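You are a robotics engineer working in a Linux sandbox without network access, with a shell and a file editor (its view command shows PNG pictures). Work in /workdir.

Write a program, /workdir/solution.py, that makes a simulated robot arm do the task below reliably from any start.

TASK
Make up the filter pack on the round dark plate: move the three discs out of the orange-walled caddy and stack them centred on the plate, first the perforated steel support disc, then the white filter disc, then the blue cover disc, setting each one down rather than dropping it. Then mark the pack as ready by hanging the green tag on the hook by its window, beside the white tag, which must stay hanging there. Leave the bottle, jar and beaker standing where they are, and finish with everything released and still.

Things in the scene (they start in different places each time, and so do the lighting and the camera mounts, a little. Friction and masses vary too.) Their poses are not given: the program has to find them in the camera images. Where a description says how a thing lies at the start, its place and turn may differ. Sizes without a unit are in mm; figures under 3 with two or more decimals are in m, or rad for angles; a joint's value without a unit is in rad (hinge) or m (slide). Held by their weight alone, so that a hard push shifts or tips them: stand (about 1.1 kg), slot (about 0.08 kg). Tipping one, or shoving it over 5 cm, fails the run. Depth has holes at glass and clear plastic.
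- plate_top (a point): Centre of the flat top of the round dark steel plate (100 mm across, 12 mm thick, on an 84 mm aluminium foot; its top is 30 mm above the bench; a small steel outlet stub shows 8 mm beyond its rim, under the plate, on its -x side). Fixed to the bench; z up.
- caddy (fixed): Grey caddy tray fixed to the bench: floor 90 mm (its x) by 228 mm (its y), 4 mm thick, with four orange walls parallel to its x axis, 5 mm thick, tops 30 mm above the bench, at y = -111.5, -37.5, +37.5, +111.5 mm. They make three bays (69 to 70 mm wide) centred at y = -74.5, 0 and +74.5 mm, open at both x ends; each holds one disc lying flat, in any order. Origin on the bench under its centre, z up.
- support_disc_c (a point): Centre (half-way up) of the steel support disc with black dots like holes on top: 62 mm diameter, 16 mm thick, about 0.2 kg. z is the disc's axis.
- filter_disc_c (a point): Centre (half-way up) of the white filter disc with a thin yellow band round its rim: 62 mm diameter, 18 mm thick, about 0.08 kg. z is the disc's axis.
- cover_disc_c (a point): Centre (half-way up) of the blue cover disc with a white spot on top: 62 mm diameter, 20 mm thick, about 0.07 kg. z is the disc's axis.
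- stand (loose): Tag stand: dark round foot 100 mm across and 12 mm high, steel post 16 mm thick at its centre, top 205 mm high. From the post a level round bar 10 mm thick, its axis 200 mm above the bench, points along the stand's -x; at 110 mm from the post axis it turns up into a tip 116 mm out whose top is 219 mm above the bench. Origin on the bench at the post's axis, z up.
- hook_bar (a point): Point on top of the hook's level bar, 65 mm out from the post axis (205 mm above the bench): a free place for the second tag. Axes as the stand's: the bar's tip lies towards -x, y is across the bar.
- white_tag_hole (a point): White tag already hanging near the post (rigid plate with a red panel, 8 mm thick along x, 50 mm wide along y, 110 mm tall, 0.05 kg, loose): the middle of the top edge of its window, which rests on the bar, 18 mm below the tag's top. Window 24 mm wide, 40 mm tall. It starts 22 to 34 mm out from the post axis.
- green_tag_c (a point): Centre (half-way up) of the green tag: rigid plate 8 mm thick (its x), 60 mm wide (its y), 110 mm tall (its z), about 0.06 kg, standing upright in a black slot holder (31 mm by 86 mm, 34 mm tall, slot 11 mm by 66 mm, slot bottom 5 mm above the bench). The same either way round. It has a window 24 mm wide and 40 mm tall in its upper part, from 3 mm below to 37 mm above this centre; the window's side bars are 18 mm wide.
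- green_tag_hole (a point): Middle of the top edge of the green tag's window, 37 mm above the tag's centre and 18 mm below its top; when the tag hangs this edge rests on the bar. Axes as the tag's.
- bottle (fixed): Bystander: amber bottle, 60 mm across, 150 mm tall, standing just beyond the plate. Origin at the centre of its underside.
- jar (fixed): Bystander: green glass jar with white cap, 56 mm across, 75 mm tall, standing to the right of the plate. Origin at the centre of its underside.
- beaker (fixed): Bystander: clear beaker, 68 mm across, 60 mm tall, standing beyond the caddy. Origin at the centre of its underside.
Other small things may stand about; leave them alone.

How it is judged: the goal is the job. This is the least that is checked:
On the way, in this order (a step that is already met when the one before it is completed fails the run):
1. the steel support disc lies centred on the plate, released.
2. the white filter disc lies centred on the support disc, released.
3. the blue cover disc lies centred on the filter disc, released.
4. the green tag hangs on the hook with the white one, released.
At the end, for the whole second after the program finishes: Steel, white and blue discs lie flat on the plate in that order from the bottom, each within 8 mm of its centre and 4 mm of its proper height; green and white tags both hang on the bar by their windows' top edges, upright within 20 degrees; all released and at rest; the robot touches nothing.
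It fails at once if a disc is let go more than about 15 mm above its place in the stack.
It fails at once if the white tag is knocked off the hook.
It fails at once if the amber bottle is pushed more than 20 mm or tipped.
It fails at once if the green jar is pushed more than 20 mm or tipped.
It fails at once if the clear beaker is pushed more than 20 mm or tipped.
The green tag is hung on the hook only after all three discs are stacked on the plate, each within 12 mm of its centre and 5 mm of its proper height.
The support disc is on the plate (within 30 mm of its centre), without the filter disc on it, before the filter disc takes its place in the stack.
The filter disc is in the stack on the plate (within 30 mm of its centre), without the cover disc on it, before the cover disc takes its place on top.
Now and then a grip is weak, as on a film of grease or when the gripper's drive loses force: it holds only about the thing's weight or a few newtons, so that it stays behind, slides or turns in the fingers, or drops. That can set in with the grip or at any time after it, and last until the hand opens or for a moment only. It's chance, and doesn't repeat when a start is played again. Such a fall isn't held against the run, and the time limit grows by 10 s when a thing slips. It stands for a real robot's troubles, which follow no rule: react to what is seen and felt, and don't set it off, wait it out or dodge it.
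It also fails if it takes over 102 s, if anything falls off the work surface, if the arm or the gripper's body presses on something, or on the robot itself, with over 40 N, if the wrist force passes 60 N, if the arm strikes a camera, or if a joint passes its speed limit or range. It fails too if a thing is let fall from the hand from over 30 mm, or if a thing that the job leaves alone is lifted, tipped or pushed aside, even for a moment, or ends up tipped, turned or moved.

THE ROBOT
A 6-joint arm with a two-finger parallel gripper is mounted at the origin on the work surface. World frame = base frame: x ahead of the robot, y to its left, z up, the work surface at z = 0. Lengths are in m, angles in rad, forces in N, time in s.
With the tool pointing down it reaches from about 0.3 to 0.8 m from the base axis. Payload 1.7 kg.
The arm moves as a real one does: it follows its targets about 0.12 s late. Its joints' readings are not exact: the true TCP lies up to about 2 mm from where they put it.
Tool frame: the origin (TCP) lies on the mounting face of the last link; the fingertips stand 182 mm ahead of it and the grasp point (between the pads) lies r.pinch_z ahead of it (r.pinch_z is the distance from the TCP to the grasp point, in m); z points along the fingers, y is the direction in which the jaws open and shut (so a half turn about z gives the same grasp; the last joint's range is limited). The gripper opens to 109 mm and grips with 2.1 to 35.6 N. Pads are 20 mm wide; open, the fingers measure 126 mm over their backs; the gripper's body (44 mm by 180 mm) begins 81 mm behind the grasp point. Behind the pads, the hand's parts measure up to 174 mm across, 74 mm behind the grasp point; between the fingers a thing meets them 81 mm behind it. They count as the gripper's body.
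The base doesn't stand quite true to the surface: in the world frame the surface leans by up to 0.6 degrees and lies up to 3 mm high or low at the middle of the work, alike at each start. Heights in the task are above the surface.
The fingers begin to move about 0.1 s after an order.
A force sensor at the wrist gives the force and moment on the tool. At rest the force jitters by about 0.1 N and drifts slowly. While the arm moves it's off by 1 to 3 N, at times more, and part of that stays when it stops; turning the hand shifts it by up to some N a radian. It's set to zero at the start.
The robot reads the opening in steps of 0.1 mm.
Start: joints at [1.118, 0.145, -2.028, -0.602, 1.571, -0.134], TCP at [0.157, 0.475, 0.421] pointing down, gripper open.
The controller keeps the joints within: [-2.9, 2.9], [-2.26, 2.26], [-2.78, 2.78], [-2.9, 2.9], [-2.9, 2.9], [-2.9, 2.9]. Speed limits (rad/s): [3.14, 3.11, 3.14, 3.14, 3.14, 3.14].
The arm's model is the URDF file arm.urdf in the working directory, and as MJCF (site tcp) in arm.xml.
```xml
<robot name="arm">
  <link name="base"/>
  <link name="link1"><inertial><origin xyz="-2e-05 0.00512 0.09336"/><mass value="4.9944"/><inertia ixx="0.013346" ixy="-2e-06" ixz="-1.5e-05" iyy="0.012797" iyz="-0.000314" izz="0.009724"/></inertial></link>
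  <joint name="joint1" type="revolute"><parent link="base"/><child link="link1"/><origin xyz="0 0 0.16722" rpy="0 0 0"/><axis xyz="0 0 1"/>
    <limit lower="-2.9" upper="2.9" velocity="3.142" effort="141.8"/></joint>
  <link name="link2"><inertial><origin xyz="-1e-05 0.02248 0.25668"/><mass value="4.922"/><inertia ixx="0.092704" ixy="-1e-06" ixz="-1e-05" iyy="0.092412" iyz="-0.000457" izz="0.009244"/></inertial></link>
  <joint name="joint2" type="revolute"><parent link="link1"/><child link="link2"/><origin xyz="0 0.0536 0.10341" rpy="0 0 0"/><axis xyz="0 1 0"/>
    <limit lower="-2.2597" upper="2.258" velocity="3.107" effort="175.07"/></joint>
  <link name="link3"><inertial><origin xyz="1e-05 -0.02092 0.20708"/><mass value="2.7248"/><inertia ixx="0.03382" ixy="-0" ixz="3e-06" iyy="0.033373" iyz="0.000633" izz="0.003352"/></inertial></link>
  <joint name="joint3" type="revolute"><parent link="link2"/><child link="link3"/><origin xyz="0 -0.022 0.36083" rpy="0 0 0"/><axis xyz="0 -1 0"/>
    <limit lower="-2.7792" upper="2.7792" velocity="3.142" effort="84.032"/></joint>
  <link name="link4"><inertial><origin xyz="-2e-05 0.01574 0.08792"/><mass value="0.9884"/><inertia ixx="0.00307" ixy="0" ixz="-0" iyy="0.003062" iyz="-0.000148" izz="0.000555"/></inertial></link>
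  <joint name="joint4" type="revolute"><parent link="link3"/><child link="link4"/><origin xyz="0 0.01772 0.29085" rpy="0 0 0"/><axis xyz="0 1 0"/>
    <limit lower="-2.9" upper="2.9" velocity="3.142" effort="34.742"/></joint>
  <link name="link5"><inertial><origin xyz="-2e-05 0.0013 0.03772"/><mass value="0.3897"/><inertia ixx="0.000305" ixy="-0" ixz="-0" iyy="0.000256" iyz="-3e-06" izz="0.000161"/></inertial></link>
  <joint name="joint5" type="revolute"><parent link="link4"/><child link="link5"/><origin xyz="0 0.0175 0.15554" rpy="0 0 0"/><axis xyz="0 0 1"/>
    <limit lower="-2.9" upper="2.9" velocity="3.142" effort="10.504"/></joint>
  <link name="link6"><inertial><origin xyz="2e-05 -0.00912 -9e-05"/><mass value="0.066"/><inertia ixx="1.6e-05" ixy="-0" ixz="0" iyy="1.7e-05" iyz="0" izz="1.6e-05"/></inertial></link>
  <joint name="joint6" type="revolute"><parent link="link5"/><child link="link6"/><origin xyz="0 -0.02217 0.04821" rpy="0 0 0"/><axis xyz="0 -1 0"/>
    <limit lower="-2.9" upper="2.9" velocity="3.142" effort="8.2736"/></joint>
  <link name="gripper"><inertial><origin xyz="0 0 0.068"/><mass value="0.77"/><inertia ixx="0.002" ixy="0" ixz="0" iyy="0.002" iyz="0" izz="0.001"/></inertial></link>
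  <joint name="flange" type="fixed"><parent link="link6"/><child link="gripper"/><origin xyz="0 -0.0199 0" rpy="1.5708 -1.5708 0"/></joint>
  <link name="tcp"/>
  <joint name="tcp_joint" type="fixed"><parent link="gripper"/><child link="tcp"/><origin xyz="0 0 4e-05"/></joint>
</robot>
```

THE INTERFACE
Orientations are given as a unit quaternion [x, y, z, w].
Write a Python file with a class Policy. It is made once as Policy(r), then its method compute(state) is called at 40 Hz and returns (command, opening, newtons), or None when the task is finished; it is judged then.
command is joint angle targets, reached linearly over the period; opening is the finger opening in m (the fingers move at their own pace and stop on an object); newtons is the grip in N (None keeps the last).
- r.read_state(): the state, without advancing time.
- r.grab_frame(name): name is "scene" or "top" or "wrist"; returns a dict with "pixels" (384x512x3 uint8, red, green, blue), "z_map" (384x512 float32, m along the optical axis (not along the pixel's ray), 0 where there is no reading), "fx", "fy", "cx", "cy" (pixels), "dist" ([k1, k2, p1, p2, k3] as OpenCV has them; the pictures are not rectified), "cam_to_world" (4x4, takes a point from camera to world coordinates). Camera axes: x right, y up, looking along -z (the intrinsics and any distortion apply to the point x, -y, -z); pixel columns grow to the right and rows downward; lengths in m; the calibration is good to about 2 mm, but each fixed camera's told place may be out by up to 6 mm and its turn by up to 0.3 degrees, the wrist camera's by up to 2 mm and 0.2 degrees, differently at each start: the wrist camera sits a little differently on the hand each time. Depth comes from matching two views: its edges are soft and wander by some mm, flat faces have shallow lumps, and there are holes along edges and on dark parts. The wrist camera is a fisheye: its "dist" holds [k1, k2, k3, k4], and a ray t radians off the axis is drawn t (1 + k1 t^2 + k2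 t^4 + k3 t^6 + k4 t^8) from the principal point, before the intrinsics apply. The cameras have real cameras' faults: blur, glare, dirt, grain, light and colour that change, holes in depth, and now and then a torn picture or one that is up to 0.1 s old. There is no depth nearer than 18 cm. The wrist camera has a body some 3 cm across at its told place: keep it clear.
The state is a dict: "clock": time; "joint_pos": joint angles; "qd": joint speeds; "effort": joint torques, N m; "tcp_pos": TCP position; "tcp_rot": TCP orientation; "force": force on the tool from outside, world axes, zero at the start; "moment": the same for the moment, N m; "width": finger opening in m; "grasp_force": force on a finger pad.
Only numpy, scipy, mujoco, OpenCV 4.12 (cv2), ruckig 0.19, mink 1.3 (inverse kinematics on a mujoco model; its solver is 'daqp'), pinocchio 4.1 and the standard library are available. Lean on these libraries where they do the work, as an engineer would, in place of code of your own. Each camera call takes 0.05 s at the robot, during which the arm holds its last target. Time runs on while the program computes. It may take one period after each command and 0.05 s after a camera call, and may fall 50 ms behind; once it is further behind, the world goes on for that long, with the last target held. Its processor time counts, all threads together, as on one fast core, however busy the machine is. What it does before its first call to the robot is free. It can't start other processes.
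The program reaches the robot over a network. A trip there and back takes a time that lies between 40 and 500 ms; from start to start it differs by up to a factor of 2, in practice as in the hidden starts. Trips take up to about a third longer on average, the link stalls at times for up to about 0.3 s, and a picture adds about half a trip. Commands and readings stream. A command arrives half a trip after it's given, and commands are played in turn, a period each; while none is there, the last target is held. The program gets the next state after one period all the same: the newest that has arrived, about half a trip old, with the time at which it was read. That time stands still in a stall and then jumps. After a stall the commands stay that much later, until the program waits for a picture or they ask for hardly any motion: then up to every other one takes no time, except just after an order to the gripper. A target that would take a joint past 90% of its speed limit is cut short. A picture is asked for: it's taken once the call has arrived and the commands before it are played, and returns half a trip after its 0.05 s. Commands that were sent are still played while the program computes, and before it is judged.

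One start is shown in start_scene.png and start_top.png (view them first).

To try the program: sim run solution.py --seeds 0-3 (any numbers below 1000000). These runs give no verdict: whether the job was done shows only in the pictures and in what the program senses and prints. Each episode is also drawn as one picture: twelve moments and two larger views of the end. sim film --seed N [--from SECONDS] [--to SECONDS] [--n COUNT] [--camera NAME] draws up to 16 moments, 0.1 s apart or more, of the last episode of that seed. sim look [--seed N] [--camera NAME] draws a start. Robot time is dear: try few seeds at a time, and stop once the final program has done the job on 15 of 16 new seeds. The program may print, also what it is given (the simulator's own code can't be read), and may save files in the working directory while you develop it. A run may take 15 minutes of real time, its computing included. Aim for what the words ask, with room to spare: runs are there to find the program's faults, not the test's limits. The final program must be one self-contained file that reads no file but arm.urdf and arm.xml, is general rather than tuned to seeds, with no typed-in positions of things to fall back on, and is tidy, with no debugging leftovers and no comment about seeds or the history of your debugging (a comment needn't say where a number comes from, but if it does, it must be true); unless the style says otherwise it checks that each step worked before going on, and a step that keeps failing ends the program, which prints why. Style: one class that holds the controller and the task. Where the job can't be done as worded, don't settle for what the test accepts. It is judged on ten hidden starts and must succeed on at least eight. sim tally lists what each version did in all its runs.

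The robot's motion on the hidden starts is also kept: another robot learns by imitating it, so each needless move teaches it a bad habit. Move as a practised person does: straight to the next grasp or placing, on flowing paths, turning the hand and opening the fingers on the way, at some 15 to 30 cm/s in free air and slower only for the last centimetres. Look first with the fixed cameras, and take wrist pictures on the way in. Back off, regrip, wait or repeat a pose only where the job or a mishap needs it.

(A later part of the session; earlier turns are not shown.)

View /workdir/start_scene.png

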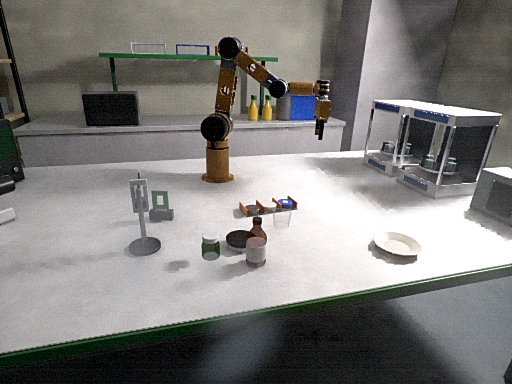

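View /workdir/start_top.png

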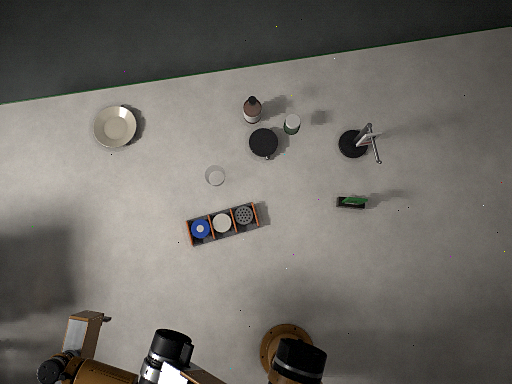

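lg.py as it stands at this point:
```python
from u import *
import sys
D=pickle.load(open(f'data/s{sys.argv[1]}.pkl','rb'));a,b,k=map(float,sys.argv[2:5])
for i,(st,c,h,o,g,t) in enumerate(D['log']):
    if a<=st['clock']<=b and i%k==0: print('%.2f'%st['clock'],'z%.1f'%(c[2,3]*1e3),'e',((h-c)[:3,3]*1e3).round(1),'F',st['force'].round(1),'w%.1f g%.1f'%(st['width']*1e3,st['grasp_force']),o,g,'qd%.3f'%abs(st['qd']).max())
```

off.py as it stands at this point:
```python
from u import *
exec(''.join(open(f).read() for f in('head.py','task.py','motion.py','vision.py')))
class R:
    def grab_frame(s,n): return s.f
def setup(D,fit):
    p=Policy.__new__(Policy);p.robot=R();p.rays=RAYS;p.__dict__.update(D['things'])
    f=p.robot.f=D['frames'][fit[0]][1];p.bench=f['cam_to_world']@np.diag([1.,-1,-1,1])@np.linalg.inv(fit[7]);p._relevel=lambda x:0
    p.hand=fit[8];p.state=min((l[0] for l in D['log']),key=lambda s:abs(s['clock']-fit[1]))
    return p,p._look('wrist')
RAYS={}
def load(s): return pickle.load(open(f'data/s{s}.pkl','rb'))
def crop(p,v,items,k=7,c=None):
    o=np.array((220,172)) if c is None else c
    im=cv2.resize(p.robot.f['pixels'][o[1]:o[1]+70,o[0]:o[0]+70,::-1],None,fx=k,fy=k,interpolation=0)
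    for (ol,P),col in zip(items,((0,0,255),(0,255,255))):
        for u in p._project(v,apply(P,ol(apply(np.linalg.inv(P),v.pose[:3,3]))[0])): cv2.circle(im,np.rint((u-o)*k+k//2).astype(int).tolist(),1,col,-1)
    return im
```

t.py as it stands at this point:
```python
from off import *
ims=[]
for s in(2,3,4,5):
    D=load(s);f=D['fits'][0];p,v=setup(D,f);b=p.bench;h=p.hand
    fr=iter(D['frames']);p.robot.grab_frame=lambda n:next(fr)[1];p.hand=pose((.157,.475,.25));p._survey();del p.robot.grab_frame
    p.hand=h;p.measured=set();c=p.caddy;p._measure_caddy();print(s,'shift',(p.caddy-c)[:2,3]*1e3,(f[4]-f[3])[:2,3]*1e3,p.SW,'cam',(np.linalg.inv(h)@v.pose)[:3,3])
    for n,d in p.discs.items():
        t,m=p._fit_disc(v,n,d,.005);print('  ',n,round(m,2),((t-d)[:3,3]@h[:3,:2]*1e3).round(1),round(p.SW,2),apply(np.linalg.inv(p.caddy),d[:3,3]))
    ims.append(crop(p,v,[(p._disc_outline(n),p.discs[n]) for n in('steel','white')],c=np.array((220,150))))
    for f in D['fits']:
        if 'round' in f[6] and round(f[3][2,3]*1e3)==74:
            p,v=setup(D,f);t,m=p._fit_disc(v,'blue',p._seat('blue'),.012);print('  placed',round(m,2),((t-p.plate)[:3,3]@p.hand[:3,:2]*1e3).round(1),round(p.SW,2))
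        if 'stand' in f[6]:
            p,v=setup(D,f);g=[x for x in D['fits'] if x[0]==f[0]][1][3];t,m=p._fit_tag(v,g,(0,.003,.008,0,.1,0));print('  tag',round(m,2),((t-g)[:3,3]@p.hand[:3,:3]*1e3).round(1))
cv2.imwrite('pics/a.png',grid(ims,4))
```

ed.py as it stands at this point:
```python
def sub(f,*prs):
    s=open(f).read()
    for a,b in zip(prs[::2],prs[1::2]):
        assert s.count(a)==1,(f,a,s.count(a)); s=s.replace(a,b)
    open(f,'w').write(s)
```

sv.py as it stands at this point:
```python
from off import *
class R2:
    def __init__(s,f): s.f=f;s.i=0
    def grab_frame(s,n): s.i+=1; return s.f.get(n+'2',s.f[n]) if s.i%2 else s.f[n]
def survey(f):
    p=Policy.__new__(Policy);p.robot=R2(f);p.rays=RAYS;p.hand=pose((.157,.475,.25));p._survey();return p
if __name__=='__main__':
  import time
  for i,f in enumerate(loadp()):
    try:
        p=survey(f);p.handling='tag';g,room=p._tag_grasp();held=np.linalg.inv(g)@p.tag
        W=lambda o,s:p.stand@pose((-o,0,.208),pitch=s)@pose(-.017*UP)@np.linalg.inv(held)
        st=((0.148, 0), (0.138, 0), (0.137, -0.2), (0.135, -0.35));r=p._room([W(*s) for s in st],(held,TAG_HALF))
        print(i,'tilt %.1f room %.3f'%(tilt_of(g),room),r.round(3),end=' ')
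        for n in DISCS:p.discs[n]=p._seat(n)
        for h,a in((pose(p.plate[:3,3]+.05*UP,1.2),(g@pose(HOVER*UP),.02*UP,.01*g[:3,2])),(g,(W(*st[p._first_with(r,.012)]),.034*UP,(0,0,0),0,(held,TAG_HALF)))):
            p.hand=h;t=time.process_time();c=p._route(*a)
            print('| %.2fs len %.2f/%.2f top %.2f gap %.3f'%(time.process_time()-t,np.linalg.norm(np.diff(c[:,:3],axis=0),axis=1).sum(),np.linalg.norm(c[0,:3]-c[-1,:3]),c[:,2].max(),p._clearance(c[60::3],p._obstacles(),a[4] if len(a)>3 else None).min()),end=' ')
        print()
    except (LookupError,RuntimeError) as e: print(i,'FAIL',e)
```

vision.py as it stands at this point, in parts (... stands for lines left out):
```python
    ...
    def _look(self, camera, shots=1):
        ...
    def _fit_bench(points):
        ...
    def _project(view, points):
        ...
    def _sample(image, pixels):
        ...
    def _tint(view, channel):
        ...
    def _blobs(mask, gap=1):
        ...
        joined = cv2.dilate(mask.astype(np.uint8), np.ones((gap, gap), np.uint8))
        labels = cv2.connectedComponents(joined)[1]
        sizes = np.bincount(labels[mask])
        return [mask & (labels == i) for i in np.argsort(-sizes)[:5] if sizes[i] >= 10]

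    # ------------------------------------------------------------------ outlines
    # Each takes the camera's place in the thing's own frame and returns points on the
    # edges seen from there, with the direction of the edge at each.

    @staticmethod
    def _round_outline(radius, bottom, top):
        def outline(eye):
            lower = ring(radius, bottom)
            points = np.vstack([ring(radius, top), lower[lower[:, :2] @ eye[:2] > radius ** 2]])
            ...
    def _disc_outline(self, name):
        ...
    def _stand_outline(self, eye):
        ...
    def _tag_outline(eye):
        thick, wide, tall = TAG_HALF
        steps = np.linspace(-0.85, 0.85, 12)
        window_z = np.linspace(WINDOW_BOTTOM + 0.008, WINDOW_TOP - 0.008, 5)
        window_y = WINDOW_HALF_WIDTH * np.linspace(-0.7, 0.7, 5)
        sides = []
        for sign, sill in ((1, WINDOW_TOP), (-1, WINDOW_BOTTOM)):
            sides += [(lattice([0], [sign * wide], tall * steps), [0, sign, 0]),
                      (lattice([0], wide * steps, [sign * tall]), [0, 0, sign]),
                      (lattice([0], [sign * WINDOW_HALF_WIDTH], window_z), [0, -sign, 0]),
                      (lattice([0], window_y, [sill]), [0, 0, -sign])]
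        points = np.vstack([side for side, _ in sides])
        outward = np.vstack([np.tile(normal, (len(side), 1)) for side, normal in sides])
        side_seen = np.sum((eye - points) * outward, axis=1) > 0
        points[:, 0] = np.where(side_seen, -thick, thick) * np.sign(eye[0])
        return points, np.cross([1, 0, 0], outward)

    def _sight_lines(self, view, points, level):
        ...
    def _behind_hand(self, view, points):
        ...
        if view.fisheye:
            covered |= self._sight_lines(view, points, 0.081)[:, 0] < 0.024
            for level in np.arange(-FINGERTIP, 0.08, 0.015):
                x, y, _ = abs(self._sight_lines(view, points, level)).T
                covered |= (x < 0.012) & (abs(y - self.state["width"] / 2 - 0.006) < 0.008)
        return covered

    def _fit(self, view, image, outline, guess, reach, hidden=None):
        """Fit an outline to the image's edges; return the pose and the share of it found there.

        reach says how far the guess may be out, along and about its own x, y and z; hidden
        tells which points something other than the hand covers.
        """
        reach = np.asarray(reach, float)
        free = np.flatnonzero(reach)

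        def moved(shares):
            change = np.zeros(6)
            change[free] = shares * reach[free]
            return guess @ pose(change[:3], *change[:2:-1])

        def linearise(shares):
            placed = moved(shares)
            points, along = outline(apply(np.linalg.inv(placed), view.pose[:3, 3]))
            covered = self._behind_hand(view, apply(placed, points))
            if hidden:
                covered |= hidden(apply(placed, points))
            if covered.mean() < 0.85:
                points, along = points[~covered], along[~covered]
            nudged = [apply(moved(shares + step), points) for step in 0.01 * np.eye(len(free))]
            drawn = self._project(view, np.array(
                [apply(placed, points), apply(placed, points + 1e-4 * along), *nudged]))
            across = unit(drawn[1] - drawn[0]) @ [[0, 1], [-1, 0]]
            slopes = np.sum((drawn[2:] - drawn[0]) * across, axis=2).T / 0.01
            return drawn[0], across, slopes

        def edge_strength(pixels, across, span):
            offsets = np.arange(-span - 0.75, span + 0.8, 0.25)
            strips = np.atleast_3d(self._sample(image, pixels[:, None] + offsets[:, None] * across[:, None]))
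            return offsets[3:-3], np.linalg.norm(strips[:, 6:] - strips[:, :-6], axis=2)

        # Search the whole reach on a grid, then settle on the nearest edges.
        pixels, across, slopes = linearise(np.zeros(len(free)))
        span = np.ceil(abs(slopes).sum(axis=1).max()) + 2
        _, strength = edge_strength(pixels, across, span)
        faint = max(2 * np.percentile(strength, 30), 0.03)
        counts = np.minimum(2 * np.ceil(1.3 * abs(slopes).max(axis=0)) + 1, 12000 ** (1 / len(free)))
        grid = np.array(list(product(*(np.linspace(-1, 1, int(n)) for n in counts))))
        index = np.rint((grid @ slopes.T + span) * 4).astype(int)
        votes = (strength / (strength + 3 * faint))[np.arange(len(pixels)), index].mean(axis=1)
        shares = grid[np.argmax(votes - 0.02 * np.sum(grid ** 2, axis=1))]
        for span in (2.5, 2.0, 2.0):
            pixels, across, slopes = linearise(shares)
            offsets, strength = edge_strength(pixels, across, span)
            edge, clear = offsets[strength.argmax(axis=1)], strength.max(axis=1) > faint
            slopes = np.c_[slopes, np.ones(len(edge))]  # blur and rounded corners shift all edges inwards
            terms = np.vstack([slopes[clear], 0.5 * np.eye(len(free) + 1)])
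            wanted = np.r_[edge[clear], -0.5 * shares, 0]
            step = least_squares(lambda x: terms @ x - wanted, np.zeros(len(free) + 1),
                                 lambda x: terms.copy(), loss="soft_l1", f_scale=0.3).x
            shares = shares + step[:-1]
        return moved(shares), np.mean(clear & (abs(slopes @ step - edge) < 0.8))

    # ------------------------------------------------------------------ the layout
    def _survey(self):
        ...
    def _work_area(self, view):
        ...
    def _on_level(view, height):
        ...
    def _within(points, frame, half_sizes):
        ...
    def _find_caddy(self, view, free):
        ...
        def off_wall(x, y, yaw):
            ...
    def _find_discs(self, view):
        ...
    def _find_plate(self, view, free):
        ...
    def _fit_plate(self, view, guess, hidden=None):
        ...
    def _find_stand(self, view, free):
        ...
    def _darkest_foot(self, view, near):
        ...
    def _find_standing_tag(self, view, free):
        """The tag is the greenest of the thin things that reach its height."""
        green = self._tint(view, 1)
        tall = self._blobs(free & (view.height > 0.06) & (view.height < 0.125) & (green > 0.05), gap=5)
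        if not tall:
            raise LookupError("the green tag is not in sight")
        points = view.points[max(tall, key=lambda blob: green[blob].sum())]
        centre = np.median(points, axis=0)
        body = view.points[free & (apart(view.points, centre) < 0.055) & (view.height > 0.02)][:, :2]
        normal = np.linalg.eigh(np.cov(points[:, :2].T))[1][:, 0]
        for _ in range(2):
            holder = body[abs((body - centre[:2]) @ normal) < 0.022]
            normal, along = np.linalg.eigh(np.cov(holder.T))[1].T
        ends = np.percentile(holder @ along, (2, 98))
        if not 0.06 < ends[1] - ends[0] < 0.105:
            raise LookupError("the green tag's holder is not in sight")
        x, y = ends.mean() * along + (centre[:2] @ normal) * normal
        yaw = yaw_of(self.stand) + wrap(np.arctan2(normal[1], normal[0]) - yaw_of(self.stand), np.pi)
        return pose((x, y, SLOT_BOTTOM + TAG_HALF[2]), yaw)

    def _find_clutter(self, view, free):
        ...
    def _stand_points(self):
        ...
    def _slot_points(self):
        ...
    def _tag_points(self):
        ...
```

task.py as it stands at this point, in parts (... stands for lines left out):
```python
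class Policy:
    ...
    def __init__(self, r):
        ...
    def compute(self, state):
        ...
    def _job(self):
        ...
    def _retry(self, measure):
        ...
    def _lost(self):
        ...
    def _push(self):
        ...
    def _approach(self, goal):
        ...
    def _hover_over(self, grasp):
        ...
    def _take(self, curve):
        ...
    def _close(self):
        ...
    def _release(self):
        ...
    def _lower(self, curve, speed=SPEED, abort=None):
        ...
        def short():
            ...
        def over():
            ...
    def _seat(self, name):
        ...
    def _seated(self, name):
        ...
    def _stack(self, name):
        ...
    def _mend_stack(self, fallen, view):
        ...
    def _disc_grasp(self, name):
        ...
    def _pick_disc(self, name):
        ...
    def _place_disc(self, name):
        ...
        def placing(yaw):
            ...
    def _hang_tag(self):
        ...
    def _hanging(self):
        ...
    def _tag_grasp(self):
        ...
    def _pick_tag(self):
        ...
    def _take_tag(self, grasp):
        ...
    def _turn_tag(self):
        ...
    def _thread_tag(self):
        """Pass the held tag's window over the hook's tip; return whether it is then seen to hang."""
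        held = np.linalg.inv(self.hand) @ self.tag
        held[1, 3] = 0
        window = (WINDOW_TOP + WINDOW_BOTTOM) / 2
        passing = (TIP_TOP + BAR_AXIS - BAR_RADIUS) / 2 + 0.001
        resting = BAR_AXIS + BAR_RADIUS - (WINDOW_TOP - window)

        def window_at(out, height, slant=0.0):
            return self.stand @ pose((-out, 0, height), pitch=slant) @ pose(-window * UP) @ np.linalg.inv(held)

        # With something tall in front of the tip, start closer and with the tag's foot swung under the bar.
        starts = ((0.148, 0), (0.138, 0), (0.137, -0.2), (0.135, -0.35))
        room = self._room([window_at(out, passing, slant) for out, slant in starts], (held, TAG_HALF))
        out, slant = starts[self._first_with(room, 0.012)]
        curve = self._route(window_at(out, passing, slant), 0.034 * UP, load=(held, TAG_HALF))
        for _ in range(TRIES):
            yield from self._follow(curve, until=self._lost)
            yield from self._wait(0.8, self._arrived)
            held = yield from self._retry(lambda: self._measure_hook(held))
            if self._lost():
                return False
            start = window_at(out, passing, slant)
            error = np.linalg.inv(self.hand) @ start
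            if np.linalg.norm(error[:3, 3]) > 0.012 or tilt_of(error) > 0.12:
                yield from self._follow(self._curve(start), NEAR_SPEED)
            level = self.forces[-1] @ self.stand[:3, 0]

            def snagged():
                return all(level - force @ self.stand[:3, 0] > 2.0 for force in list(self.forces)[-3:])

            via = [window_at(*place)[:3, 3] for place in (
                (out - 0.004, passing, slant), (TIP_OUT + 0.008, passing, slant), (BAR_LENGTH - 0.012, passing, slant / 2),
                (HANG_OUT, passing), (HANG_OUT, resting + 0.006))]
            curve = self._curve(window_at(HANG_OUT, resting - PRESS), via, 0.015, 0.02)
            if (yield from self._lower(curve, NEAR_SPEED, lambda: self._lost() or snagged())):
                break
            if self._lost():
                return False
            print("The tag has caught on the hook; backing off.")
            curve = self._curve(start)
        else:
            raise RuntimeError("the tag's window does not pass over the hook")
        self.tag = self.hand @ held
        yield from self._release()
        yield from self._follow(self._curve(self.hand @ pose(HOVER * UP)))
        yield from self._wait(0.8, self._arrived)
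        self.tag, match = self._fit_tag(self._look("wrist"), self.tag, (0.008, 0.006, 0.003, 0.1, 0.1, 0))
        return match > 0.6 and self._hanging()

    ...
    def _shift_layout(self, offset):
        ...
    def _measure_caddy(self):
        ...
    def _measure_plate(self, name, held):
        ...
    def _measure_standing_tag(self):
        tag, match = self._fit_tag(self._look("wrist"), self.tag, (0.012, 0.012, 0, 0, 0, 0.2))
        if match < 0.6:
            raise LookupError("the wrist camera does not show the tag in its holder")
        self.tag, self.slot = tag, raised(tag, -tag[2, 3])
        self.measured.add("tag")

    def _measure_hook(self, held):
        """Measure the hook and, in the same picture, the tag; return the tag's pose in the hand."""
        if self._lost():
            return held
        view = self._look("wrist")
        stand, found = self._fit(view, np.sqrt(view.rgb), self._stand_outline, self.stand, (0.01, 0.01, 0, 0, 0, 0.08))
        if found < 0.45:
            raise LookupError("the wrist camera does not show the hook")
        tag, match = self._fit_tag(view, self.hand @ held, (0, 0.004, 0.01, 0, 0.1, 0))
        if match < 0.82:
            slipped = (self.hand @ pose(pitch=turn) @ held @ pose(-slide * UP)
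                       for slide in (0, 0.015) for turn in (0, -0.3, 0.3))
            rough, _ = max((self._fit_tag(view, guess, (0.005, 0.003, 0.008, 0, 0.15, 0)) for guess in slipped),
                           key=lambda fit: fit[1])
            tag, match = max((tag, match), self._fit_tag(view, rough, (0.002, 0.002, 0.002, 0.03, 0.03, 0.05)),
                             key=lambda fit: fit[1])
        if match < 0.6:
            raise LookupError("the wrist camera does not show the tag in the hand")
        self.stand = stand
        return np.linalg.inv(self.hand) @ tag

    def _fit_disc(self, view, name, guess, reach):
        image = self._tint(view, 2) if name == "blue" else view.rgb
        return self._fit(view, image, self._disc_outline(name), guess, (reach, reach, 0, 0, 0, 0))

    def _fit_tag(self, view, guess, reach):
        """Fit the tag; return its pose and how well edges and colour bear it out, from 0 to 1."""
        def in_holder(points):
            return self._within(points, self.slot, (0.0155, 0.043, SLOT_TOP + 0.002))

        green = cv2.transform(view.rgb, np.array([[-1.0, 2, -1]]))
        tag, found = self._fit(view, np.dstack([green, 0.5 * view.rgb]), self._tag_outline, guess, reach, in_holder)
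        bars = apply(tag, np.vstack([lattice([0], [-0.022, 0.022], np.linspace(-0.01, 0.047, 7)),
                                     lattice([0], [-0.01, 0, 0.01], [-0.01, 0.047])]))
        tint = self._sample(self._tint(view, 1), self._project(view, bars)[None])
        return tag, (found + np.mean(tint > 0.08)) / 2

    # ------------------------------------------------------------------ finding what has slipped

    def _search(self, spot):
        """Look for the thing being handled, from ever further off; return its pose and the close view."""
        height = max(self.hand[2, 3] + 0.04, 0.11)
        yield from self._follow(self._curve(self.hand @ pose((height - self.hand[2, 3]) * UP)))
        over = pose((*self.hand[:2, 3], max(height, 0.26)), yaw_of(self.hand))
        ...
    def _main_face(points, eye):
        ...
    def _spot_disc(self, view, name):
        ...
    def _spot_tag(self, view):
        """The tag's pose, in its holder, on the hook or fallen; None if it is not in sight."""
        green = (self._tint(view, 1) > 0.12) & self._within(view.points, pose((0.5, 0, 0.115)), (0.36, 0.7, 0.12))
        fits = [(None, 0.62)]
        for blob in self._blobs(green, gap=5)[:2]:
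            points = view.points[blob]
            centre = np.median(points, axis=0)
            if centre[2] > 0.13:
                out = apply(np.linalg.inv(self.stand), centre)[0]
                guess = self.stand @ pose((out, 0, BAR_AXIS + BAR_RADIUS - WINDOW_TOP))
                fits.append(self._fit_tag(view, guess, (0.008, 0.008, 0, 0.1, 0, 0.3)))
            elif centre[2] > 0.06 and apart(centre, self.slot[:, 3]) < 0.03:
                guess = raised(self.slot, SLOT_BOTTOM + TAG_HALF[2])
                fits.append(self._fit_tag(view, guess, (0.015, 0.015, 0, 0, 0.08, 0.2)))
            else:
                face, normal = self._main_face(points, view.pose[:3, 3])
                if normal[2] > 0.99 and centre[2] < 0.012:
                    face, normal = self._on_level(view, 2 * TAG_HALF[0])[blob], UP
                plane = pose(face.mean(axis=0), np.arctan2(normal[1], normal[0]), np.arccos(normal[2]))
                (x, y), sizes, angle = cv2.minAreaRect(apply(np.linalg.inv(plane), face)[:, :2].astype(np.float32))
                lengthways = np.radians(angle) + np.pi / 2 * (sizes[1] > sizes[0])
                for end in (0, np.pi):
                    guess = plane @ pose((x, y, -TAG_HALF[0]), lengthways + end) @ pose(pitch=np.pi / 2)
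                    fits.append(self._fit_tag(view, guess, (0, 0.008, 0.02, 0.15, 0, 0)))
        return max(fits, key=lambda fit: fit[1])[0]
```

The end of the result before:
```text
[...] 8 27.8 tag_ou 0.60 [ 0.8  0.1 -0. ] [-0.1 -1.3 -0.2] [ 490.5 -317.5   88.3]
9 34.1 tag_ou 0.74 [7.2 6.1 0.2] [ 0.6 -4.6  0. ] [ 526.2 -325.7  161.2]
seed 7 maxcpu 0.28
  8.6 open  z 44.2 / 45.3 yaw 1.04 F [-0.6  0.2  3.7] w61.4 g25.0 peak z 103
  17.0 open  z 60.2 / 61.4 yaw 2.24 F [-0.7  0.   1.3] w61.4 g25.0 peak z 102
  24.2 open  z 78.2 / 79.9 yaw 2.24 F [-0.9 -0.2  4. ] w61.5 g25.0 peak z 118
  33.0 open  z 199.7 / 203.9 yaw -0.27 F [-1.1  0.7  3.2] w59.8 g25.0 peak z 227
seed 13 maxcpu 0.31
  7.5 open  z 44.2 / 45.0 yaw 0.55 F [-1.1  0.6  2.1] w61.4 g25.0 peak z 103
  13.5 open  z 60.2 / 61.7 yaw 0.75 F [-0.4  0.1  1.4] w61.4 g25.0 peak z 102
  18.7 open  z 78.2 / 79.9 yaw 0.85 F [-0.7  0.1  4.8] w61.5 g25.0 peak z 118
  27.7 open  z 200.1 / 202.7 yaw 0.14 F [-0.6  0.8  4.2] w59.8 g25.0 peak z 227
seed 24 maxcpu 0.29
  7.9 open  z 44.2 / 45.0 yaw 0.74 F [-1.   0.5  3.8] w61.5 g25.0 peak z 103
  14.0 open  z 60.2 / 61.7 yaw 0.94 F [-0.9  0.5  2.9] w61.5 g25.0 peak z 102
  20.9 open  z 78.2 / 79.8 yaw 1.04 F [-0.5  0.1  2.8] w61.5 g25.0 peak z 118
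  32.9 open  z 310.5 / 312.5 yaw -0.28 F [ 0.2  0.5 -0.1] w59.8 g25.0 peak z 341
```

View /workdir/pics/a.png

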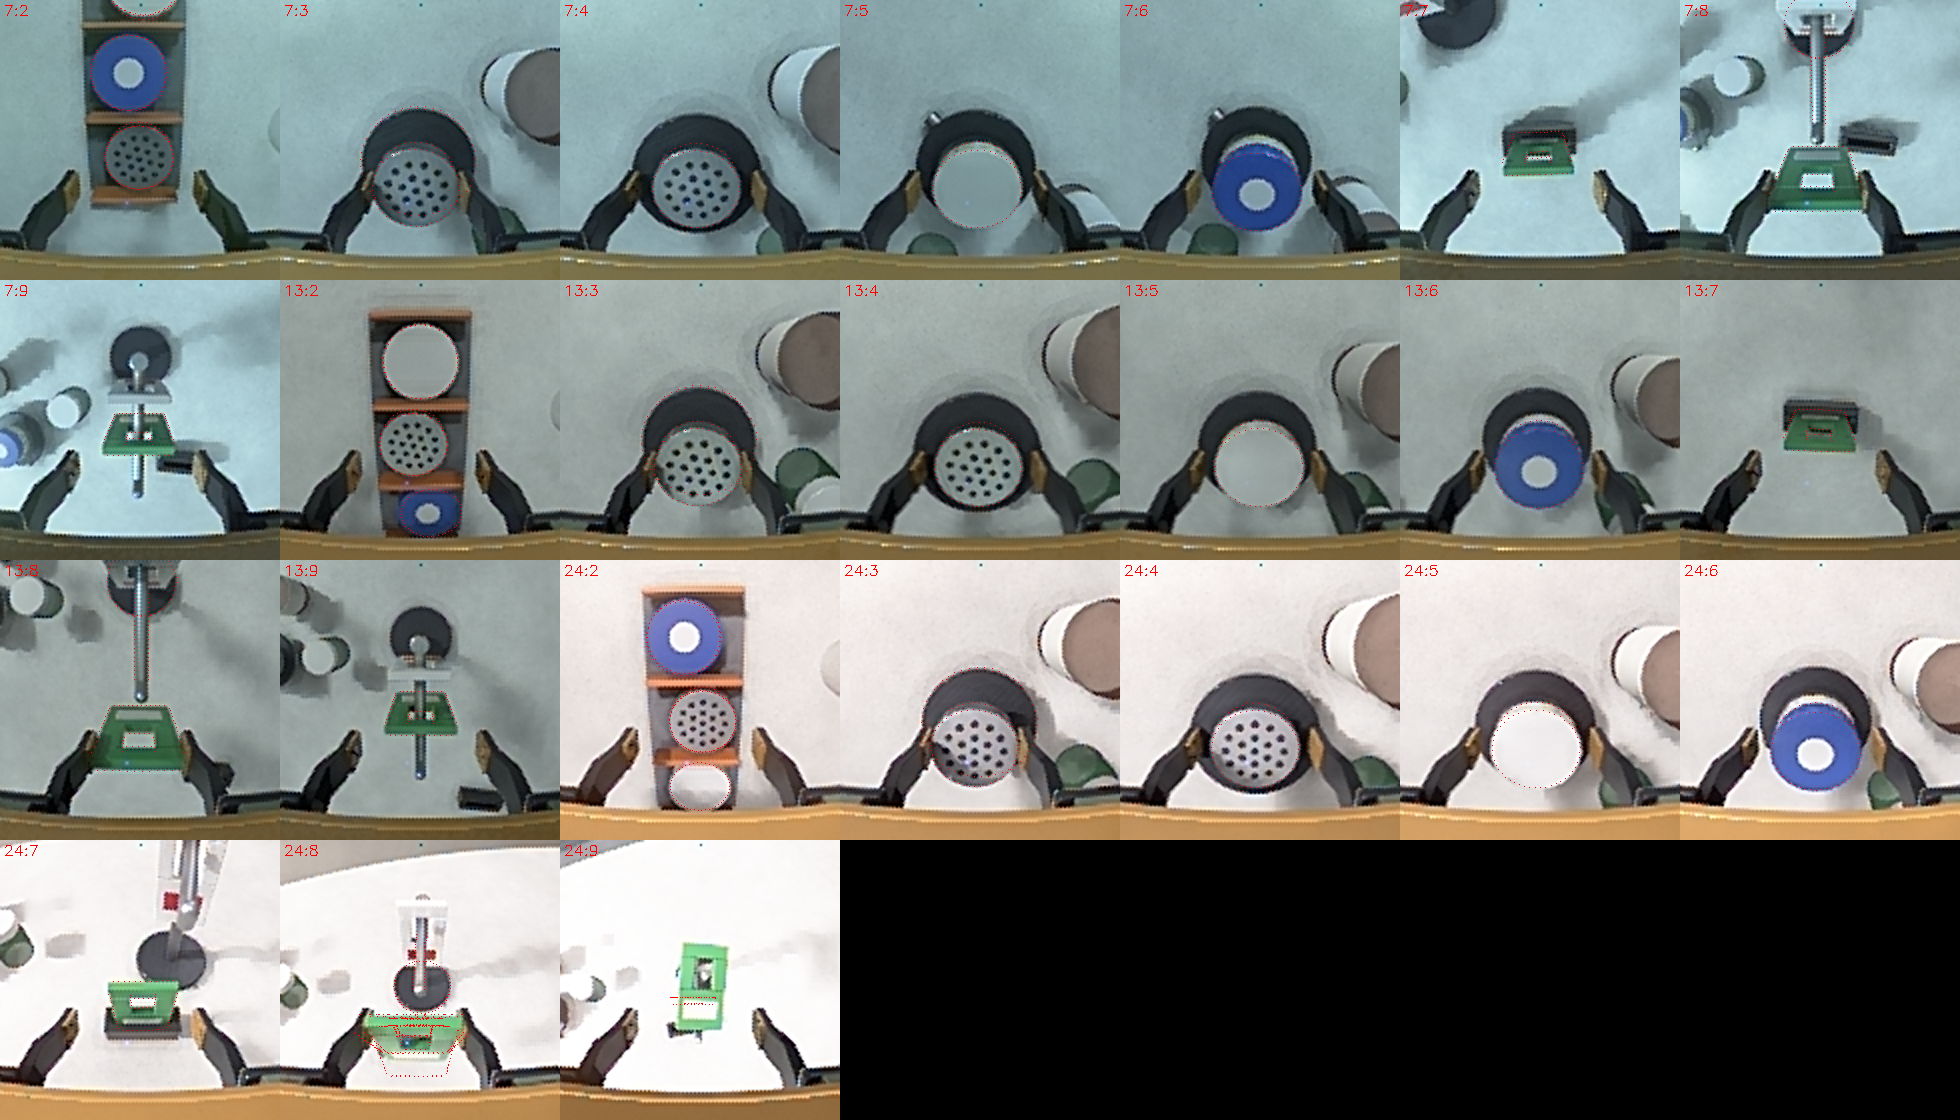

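```bash
cd /workdir; cp data/s24.pkl data/s24a.pkl; python lg.py 24 25.2 27.8 4 | cut -c1-100; cat > t.py <<'E'
from off import *
D=load('24a');F=[f for f in D['fits'] if f[0]==8];ims=[]
p,v=setup(D,F[0]);c=np.array((220,185))
ims=[crop(p,v,[],c=c),crop(p,v,[(p._tag_outline,F[1][3])],c=c),crop(p,v,[(p._tag_outline,F[7][4])],c=c),crop(p,v,[(p._stand_outline,F[0][4])],c=np.array((220,140)))]
print(apply(np.linalg.inv(F[1][3]),v.pose[:3,3]),np.linalg.inv(p.hand)@F[1][3])
z=p.robot.f['z_map'];ims.append(cv2.resize(cv2.applyColorMap((z[140:255,198:313]*500).clip(0,255).astype('u1'),20),(490,490),interpolation=0))
f=[f for f in D['fits'] if f[0]==7][0];p,v=setup(D,f);ims.append(crop(p,v,[(p._tag_outline,f[4])]))
cv2.imwrite('pics/a.png',grid(ims,3))
E
python t.py; sim film --seed 24 --from 24 --to 29 --n 8
```

View /workdir/pics/a.png

```text
25.27 z104.3 e [-23.4   2.9  21.6] F [-0.8  0.   0.1] w84.0 g0.0 0.084 25.0 qd0.503
25.37 z99.0 e [-17.5   0.7  18. ] F [ 0.7  0.3 -1.3] w84.0 g0.0 0.084 25.0 qd0.470
25.47 z96.3 e [-11.3   0.6  11.2] F [-0.1 -0.1 -0.7] w84.0 g0.0 0.084 25.0 qd0.340
25.57 z96.0 e [-5.4  0.5  4.7] F [ 0.2 -0.1  0.2] w84.0 g0.0 0.084 25.0 qd0.244
25.67 z96.0 e [-1.5  0.4  0.9] F [-0.2  0.7 -0.2] w84.0 g0.0 0.04 25.0 qd0.115
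25.77 z96.0 e [-0.2  0.2 -0.2] F [0.2 0.5 0.3] w84.0 g0.0 0.04 25.0 qd0.018
25.87 z96.0 e [-0.1  0.1 -0.1] F [-0.1  0.5  0. ] w81.4 g0.0 0.04 25.0 qd0.002
25.97 z96.0 e [-0.1  0.1 -0. ] F [ 0.3  0.4 -0.1] w68.3 g0.0 0.04 25.0 qd0.002
26.07 z96.3 e [-0.1  0.  -0.3] F [0.2 0.5 0.4] w59.8 g25.0 0.04 25.0 qd0.002
26.16 z101.1 e [-0.   0.  -5.1] F [0.  0.5 0.2] w59.8 g25.0 0.04 25.0 qd0.001
26.27 z113.9 e [ -0.1  -0.  -17.9] F [0.1 0.3 0.7] w59.8 g25.0 0.04 25.0 qd0.014
26.37 z127.8 e [  0.3  -0.2 -31.4] F [ 0.2 -0.2 -1.1] w59.8 g25.0 0.04 25.0 qd0.141
26.47 z140.3 e [  5.   -0.1 -35.9] F [ 0.6  0.6 -1.7] w59.8 g25.0 0.04 25.0 qd0.430
26.57 z156.2 e [ 19.4  -0.4 -36.5] F [ 0.2  0.8 -0.3] w59.8 g25.0 0.04 25.0 qd0.490
26.67 z173.7 e [ 37.4   0.6 -39.6] F [0.9 0.6 0.1] w59.8 g25.0 0.04 25.0 qd0.451
26.76 z189.3 e [ 46.7   2.1 -42.5] F [ 1.5  0.4 -0.7] w59.8 g25.0 0.04 25.0 qd0.588
26.87 z201.8 e [ 42.4   3.5 -39.2] F [ 1.   1.  -0.8] w59.8 g25.0 0.04 25.0 qd0.723
26.97 z211.4 e [ 34.2   4.  -31.9] F [0.1 1.  0. ] w59.8 g25.0 0.04 25.0 qd0.623
27.07 z219.5 e [ 21.6   4.4 -26. ] F [-0.5  1.4 -0.5] w59.8 g25.0 0.04 25.0 qd0.470
27.17 z224.9 e [  0.9   4.6 -20.2] F [-0.8  0.3 -0.7] w59.8 g25.0 0.04 25.0 qd0.372
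27.27 z226.6 e [-17.9   3.5 -11.1] F [-0.8  0.5 -0.2] w59.8 g25.0 0.04 25.0 qd0.339
27.37 z227.0 e [-24.3   1.8  -5.5] F [-1.3  0.1 -0.6] w59.8 g25.0 0.04 25.0 qd0.293
27.47 z227.0 e [-16.7   0.5  -1.6] F [-0.4  0.2 -0.1] w59.8 g25.0 0.04 25.0 qd0.346
27.57 z227.0 e [-6.8  0.6  0. ] F [-0.1  0.4 -0.5] w59.8 g25.0 0.04 25.0 qd0.228
27.67 z227.0 e [-1.4  0.6  1.2] F [ 0.4  0.6 -0.5] w59.8 g25.0 0.04 25.0 qd0.086
27.77 z227.0 e [-0.2  0.3  1.3] F [ 0.2  0.5 -0.4] w59.8 g25.0 0.04 25.0 qd0.014
[-0.0527 -0.0038  0.1994] [[ 0.6967  0.      0.7174 -0.0258]
 [-0.      1.      0.      0.    ]
 [-0.7174 -0.      0.6967 -0.0251]
 [ 0.      0.      0.      1.    ]]
picture: /workdir/pics/part_0_24.png
```

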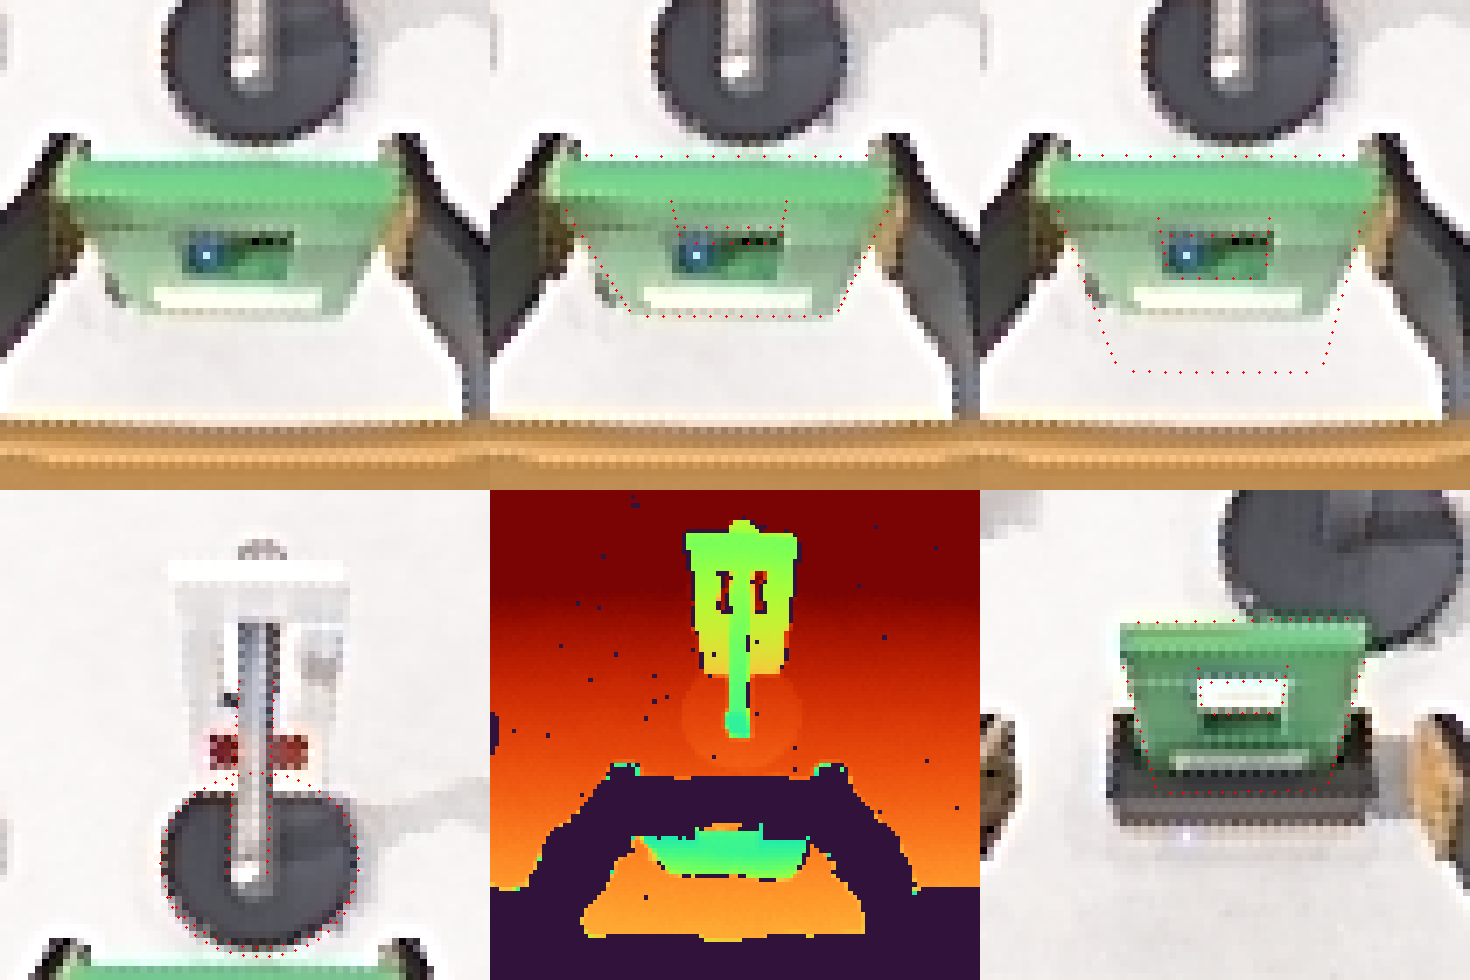

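```bash
cd /workdir; python - <<'E'
from ed import sub
sub('vision.py','''        return points, np.cross([1, 0, 0], outward)
''','''        # At a slant, the window's edge on one face is partly covered by the other face.
        opposite = points + (eye - points) * 2 * points[:, :1] / (points[:, :1] - eye[0])
        shown = np.any(abs(points[:, 1:]) >= (wide, tall), axis=1) | (
            (opposite[:, 2] > WINDOW_BOTTOM) & (opposite[:, 2] < WINDOW_TOP))
        return points[shown], np.cross([np.sign(eye[0]), 0, 0], outward[shown])
''',"with the direction of the edge at each.","with the direction of the edge at each, anticlockwise round the thing.",
'''            return offsets[3:-3], np.linalg.norm(strips[:, 6:] - strips[:, :-6], axis=2)
''','''            fall = strips[:, :-6] - strips[:, 6:]
            return offsets[3:-3], np.linalg.norm(fall if image.ndim == 3 else np.maximum(fall, 0), axis=2)
''',"        reach says how far","        In a colour image any edge counts; in a one-channel image the thing must be the brighter side.\n        reach says how far",
"            shares = shares + step[:-1]\n","            shares = shares + step[:-1]\n            if abs(shares).max() > 1.6:\n                return guess, 0.0\n")
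s=open('task.py').read()
a=s.index("        green = cv2.transform");b=s.index("    # ------------------------------------------------------------------ finding what")
s=s[:a]+'''        green = self._tint(view, 1)
        tag, found = self._fit(view, np.tanh(np.maximum(green, 0) / 0.25), self._tag_outline, guess, reach, in_holder)
        points = view.points[green > 0.1]
        points = points[np.linalg.norm(points - tag[:3, 3], axis=1) < 0.09]
        on_tag = np.sum(self._within(points, tag, TAG_HALF + 0.005))
        return tag, found * (on_tag + 10) / (len(points) + 10)

'''+s[b:]
a=s.index("        tag, match = self._fit_tag(view, self.hand @ held, (0, 0.004");b=s.index("    def _fit_disc")
s=s[:a]+'''        tag, match = self._fit_held_tag(view, held)
        if match < TAG_MATCH:
            raise LookupError("the wrist camera does not show the tag in the hand")
        self.stand = stand
        return np.linalg.inv(self.hand) @ tag

    def _fit_held_tag(self, view, held):
        """The tag as it was gripped, unless the picture shows that it has slid down or turned."""
        gripped = self.hand @ held
        tag, match = self._fit_tag(view, gripped, (0, 0.004, 0.01, 0, 0.08, 0))
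        if tag[2, 3] > gripped[2, 3]:
            tag = raised(tag, gripped[2, 3] - tag[2, 3])
        if match > 0.7:
            return tag, match
        slipped = (self.hand @ pose(pitch=turn) @ held @ pose(-slide * UP)
                   for slide in (0.003, 0.016) for turn in (0, -0.3, 0.3))
        rough, _ = max((self._fit_tag(view, guess, (0.004, 0.003, 0.008, 0, 0.15, 0)) for guess in slipped),
                       key=lambda fit: fit[1])
        moved, moved_match = self._fit_tag(view, rough, (0.003, 0.003, 0.004, 0.04, 0.04, 0.06))
        return (moved, moved_match) if moved_match > match + 0.15 else (tag, match)

'''+s[b:]
s=s.replace("how well edges and colour bear","how well edges and depth bear").replace("return match > 0.6 and","return match > TAG_MATCH and").replace("if match < 0.6:","if match < TAG_MATCH:").replace("(None, 0.62)","(None, TAG_MATCH)")
open('task.py','w').write(s)
sub('head.py',"TRIES = 4\n","TAG_MATCH = 0.45  # least agreement with the picture at which a fitted tag is believed\nTRIES = 4\n")
E
cat > t.py <<'E'
from off import *
for s in(1,2,3,4,5,7,13,'24a'):
    D=load(s);seen=set();print('seed',s)
    for f in D['fits']:
        if f[0] in seen or 'tag' not in f[6] or f[0]>13: continue
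        seen.add(f[0]);p,v=setup(D,f);g=f[3]
        def o(r,g=g): d=np.linalg.inv(g)@r[0];return '%.2f %s %.1f |'%(r[1],(d[:3,3]*1e3).round(1),np.degrees(d[0,2]))
        if g[2,3]<.1: print('  slot',o(p._fit_tag(v,g,(0.012, 0.012, 0, 0, 0, 0.2)),f[4]),'spot',p._spot_tag(v) is not None)
        elif p.state['width']<.07:
            h=np.linalg.inv(p.hand)@g
            print('  held',*[o(p._fit_held_tag(v,pose(pitch=a)@h@pose(z*UP))) for z,a in((0,0),(.007,0),(.018,0),(0,.2),(.01,-.3))])
        else: print('  hung',o(p._fit_tag(v,g,(0.008, 0.006, 0, 0.1, 0.1, 0))),'spot',p._spot_tag(v) is not None)
    for f in D['fits']:
        if 'round' in f[6] and round(f[3][2,3]*1e3)==74:
            p,v=setup(D,f);t,m=p._fit_disc(v,'blue',p._seat('blue'),.012);print('  blue',round(m,2),((t-p.plate)[:3,3]@p.hand[:3,:2]*1e3).round(1))
E
python t.py;  python sv.py | grep -c FAIL
```

```text
seed 1
  slot 0.67 [1.1 1.1 0. ] 0.0 | spot True
  held 0.97 [ 0. -0.  0.] -0.2 | 0.97 [-0.  -0.   1.1] -0.1 | 0.97 [-0.  -0.1  1.2] -0.1 | 0.97 [-0.1  0.   1. ] -0.2 | 0.97 [ 0.  -0.   1.4] -0.0 |
  hung 0.85 [1.  0.4 0. ] -0.1 | spot True
  hung 0.87 [1.  0.4 0. ] -0.4 | spot True
  blue 0.67 [-0.7 -0.5]
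seed 2
  slot 0.46 [ 0.4 -0.7  0. ] 0.0 | spot True
  held 0.89 [ 0.  -2.7  0. ] -0.0 | 0.85 [ 0.  -2.7  0.5] -0.2 | 0.76 [-2.  -3.1  9.6] 8.5 | 0.75 [-2.5 -2.9  8.8] 8.5 | 0.94 [-3.5 -2.6 -6.9] -1.1 |
  hung 0.41 [-0.7  0.6  0. ] 0.4 | spot True
  blue 0.71 [ 1.8 -0.6]
seed 3
  slot 0.46 [-0.4 -0.1  0. ] 0.0 | spot True
  held 0.97 [-0.  -1.2 -0. ] 0.1 | 0.97 [-0.  -1.   2.9] 0.2 | 0.97 [-0.  -1.2  3.1] 0.3 | 0.97 [-1.  -1.2  0.6] 0.0 | 0.97 [-0.8 -1.1  1. ] 0.1 |
  hung 0.65 [1.2 0.3 0. ] -0.4 | spot True
  blue 0.67 [-0.7 -2.3]
  blue 0.67 [-0.2 -2. ]
  blue 0.83 [-4.3 -1.5]
seed 4
  slot 0.53 [ 0.6 -1.2  0. ] 0.0 | spot True
  held 0.81 [ 0.  -1.2 -0. ] 0.6 | 0.81 [ 0.  -1.2 -0. ] 0.6 | 0.85 [ 0.  -1.  -0.2] 0.6 | 0.74 [ 0.1 -1.   0. ] 0.7 | 0.85 [ 0.1 -1.  -0. ] 0.7 |
  hung 0.58 [1.2 0.3 0. ] -0.4 | spot True
  blue 0.51 [ 2.2 -1. ]
seed 5
  slot 0.52 [-0.2 -0.6  0. ] 0.0 | spot True
  held 0.97 [-0.  -1.9 -2.5] -0.7 | 0.97 [-0.  -1.9 -2.3] -0.7 | 0.97 [-0.5 -2.  -3.4] -0.7 | 0.97 [-0.4 -1.9 -3.3] -0.7 | 0.97 [-0.4 -1.9 -3.2] -0.8 |
  hung 0.60 [1.  0.8 0. ] -0.6 | spot True
  blue 0.45 [ 3.  -2.1]
  blue 0.47 [ 2.7 -2.1]
seed 7
  slot 0.73 [-1.7 -1.   0. ] 0.0 | spot True
  held 0.78 [ 0.  -0.8  0. ] -1.4 | 0.78 [ 0.  -0.8  0.3] -1.5 | 0.85 [ 7.  -1.2 29.4] 10.3 | 0.77 [-0.2 -0.9  0.2] -1.3 | 0.74 [-0.4 -0.8 -0.3] -1.4 |
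  hung 0.82 [-0.4  0.8 -0. ] -1.5 | spot True
  blue 0.77 [-1.  -0.8]
seed 13
  slot 0.55 [0.2 0.4 0. ] 0.0 | spot True
  held 0.99 [ 0.  -2.1  0. ] 0.1 | 0.99 [ 0.  -2.2  2.8] 0.1 | 0.99 [ 0.  -2.1  2.8] 0.1 | 1.00 [-1.8 -2.2 -0.9] -0.2 | 1.00 [-1.8 -2.2 -1.1] -0.2 |
  hung 0.81 [ 0.6 -0.  -0. ] -0.2 | spot True
  blue 0.58 [ 1.7 -2.6]
seed 24a
  slot 0.73 [ 0.5 -0.1  0. ] 0.0 | spot True
  held 0.57 [ 0.  1. -0.] -5.0 | 0.52 [0.  0.9 7. ] -5.1 | 0.59 [ 0.   0.7 10. ] -4.6 | 0.16 [-22.1  -3.2  -4.5] 29.7 | 0.00 [ 7.7  0.  11.2] -16.9 |
  hung 0.00 [0. 0. 0.] 0.0 | spot False
  blue 0.68 [-0.3 -0.3]
0
```

```bash
cd /workdir; python - <<'E'
from ed import sub
sub('vision.py','''            strips = np.atleast_3d(self._sample(image, pixels[:, None] + offsets[:, None] * across[:, None]))
            fall = strips[:, :-6] - strips[:, 6:]
            return offsets[3:-3], np.linalg.norm(fall if image.ndim == 3 else np.maximum(fall, 0), axis=2)
''','''            lines = pixels[:, None] + offsets[:, None] * across[:, None]
            strips = np.atleast_3d(self._sample(image, lines))
            strength = np.linalg.norm(strips[:, 6:] - strips[:, :-6], axis=2)
            if colour is not None:
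                inner, outer = (self._sample(colour, lines[:, 3:-3] + side * across[:, None]) for side in (-1.0, 2.0))
                strength *= inner * (1 - outer)
            return offsets[3:-3], strength
''',"        In a colour image any edge counts; in a one-channel image the thing must be the brighter side.\n","",
"other than the hand covers.\n","other than the hand covers. Given colour, a map from 0 to 1\n        of the thing's colour, only edges count that have it inside and not outside.\n","reach, hidden=None):","reach, hidden=None, colour=None):")
sub('task.py',"self._fit(view, np.tanh(np.maximum(green, 0) / 0.25), self._tag_outline, guess, reach, in_holder)","self._fit(view, view.rgb, self._tag_outline, guess, reach, in_holder,\n                               np.clip((green - 0.02) / 0.12, 0, 1))")
E
python t.py | grep -v blue
```

```text
seed 1
  slot 0.52 [-0.2  1.2  0. ] 0.0 | spot True
  held 0.96 [ 0. -0.  0.] 0.2 | 0.96 [-0.   0.1  2.1] 0.2 | 0.96 [-0.   0.1  2.1] 0.2 | 0.97 [-1.2  0.2 -0.4] -0.1 | 0.94 [-1.2  0.2 -0.2] -0.1 |
  hung 0.88 [1.2 0.2 0. ] -0.6 | spot True
  hung 0.89 [1.2 0.2 0. ] -0.7 | spot True
seed 2
  slot 0.76 [-0.5 -0.1  0. ] 0.0 | spot True
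  held 0.78 [ 0.  -2.6  0. ] 0.4 | 0.78 [ 0.  -2.6  1. ] 0.4 | 0.77 [-0.8 -2.7 12.5] 9.1 | 0.30 [-7.4 -2.4 -0.3] 8.4 | 0.80 [-3.6 -2.3 -6.8] -0.7 |
  hung 0.39 [0.7 0.5 0. ] -0.8 | spot True
seed 3
  slot 0.77 [-0.7 -0.1  0. ] 0.0 | spot True
  held 0.97 [-0.  -1.2 -0. ] 0.2 | 0.97 [-0.  -1.2  3.1] 0.3 | 0.97 [-0.  -1.1  3.1] 0.3 | 0.97 [-1.  -1.1  0.9] 0.0 | 0.97 [-1.  -1.2  1. ] 0.0 |
  hung 0.66 [1.5 0.3 0. ] -0.6 | spot True
seed 4
  slot 0.88 [-0.5  0.   0. ] 0.0 | spot True
  held 0.92 [ 0.  -0.9  0. ] 0.4 | 0.94 [ 0.  -0.9  1. ] 0.3 | 0.96 [-0.8 -0.9 -0.6] 0.1 | 0.94 [-0.6 -0.9 -0.2] 0.2 | 0.96 [-0.7 -0.9 -0.5] 0.1 |
  hung 0.56 [1.1 0.2 0. ] -0.2 | spot True
seed 5
  slot 0.80 [-0.7  0.1  0. ] 0.0 | spot True
  held 0.99 [ 0.  -2.  -1.7] -0.4 | 0.99 [ 0.  -2.  -1.7] -0.4 | 0.99 [-0.6 -1.9 -3.1] -0.6 | 0.99 [-0.9 -2.  -3.5] -0.6 | 0.99 [-0.6 -2.  -2.9] -0.5 |
  hung 0.65 [1.  0.5 0. ] -0.4 | spot True
seed 7
  slot 0.86 [-1.8 -1.1  0. ] 0.0 | spot True
  held 0.86 [ 0.  -1.1  0. ] 0.8 | 0.85 [ 0.  -1.   3.7] 0.9 | 0.85 [ 0.  -1.1  3.8] 1.1 | 0.83 [-2.  -0.8 -1. ] -0.0 | 0.85 [-2.2 -0.9 -1.2] 0.1 |
  hung 0.85 [-0.1  0.6 -0. ] -0.9 | spot True
seed 13
  slot 0.85 [-0.8 -0.6  0. ] 0.0 | spot True
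  held 0.99 [ 0.  -2.2  0. ] 0.4 | 0.99 [ 0.  -2.1  2.8] 0.4 | 0.99 [ 0.  -2.2  2.9] 0.4 | 1.00 [-1.8 -2.2 -0.9] -0.0 | 1.00 [-1.8 -2.2 -0.9] -0.1 |
  hung 0.84 [ 0.5 -0.1 -0. ] -0.1 | spot True
seed 24a
  slot 0.86 [0.2 0.1 0. ] 0.0 | spot True
  held 0.00 [0. 0. 0.] 0.0 | 0.83 [0.  0.9 7. ] -7.2 | 0.86 [-1.7  2.1 19.8] -7.1 | 0.00 [-7.2 -0.   0.7] 11.4 | 0.00 [ 7.7  0.  11.2] -16.9 |
  hung 0.00 [0. 0. 0.] 0.0 | spot False
```

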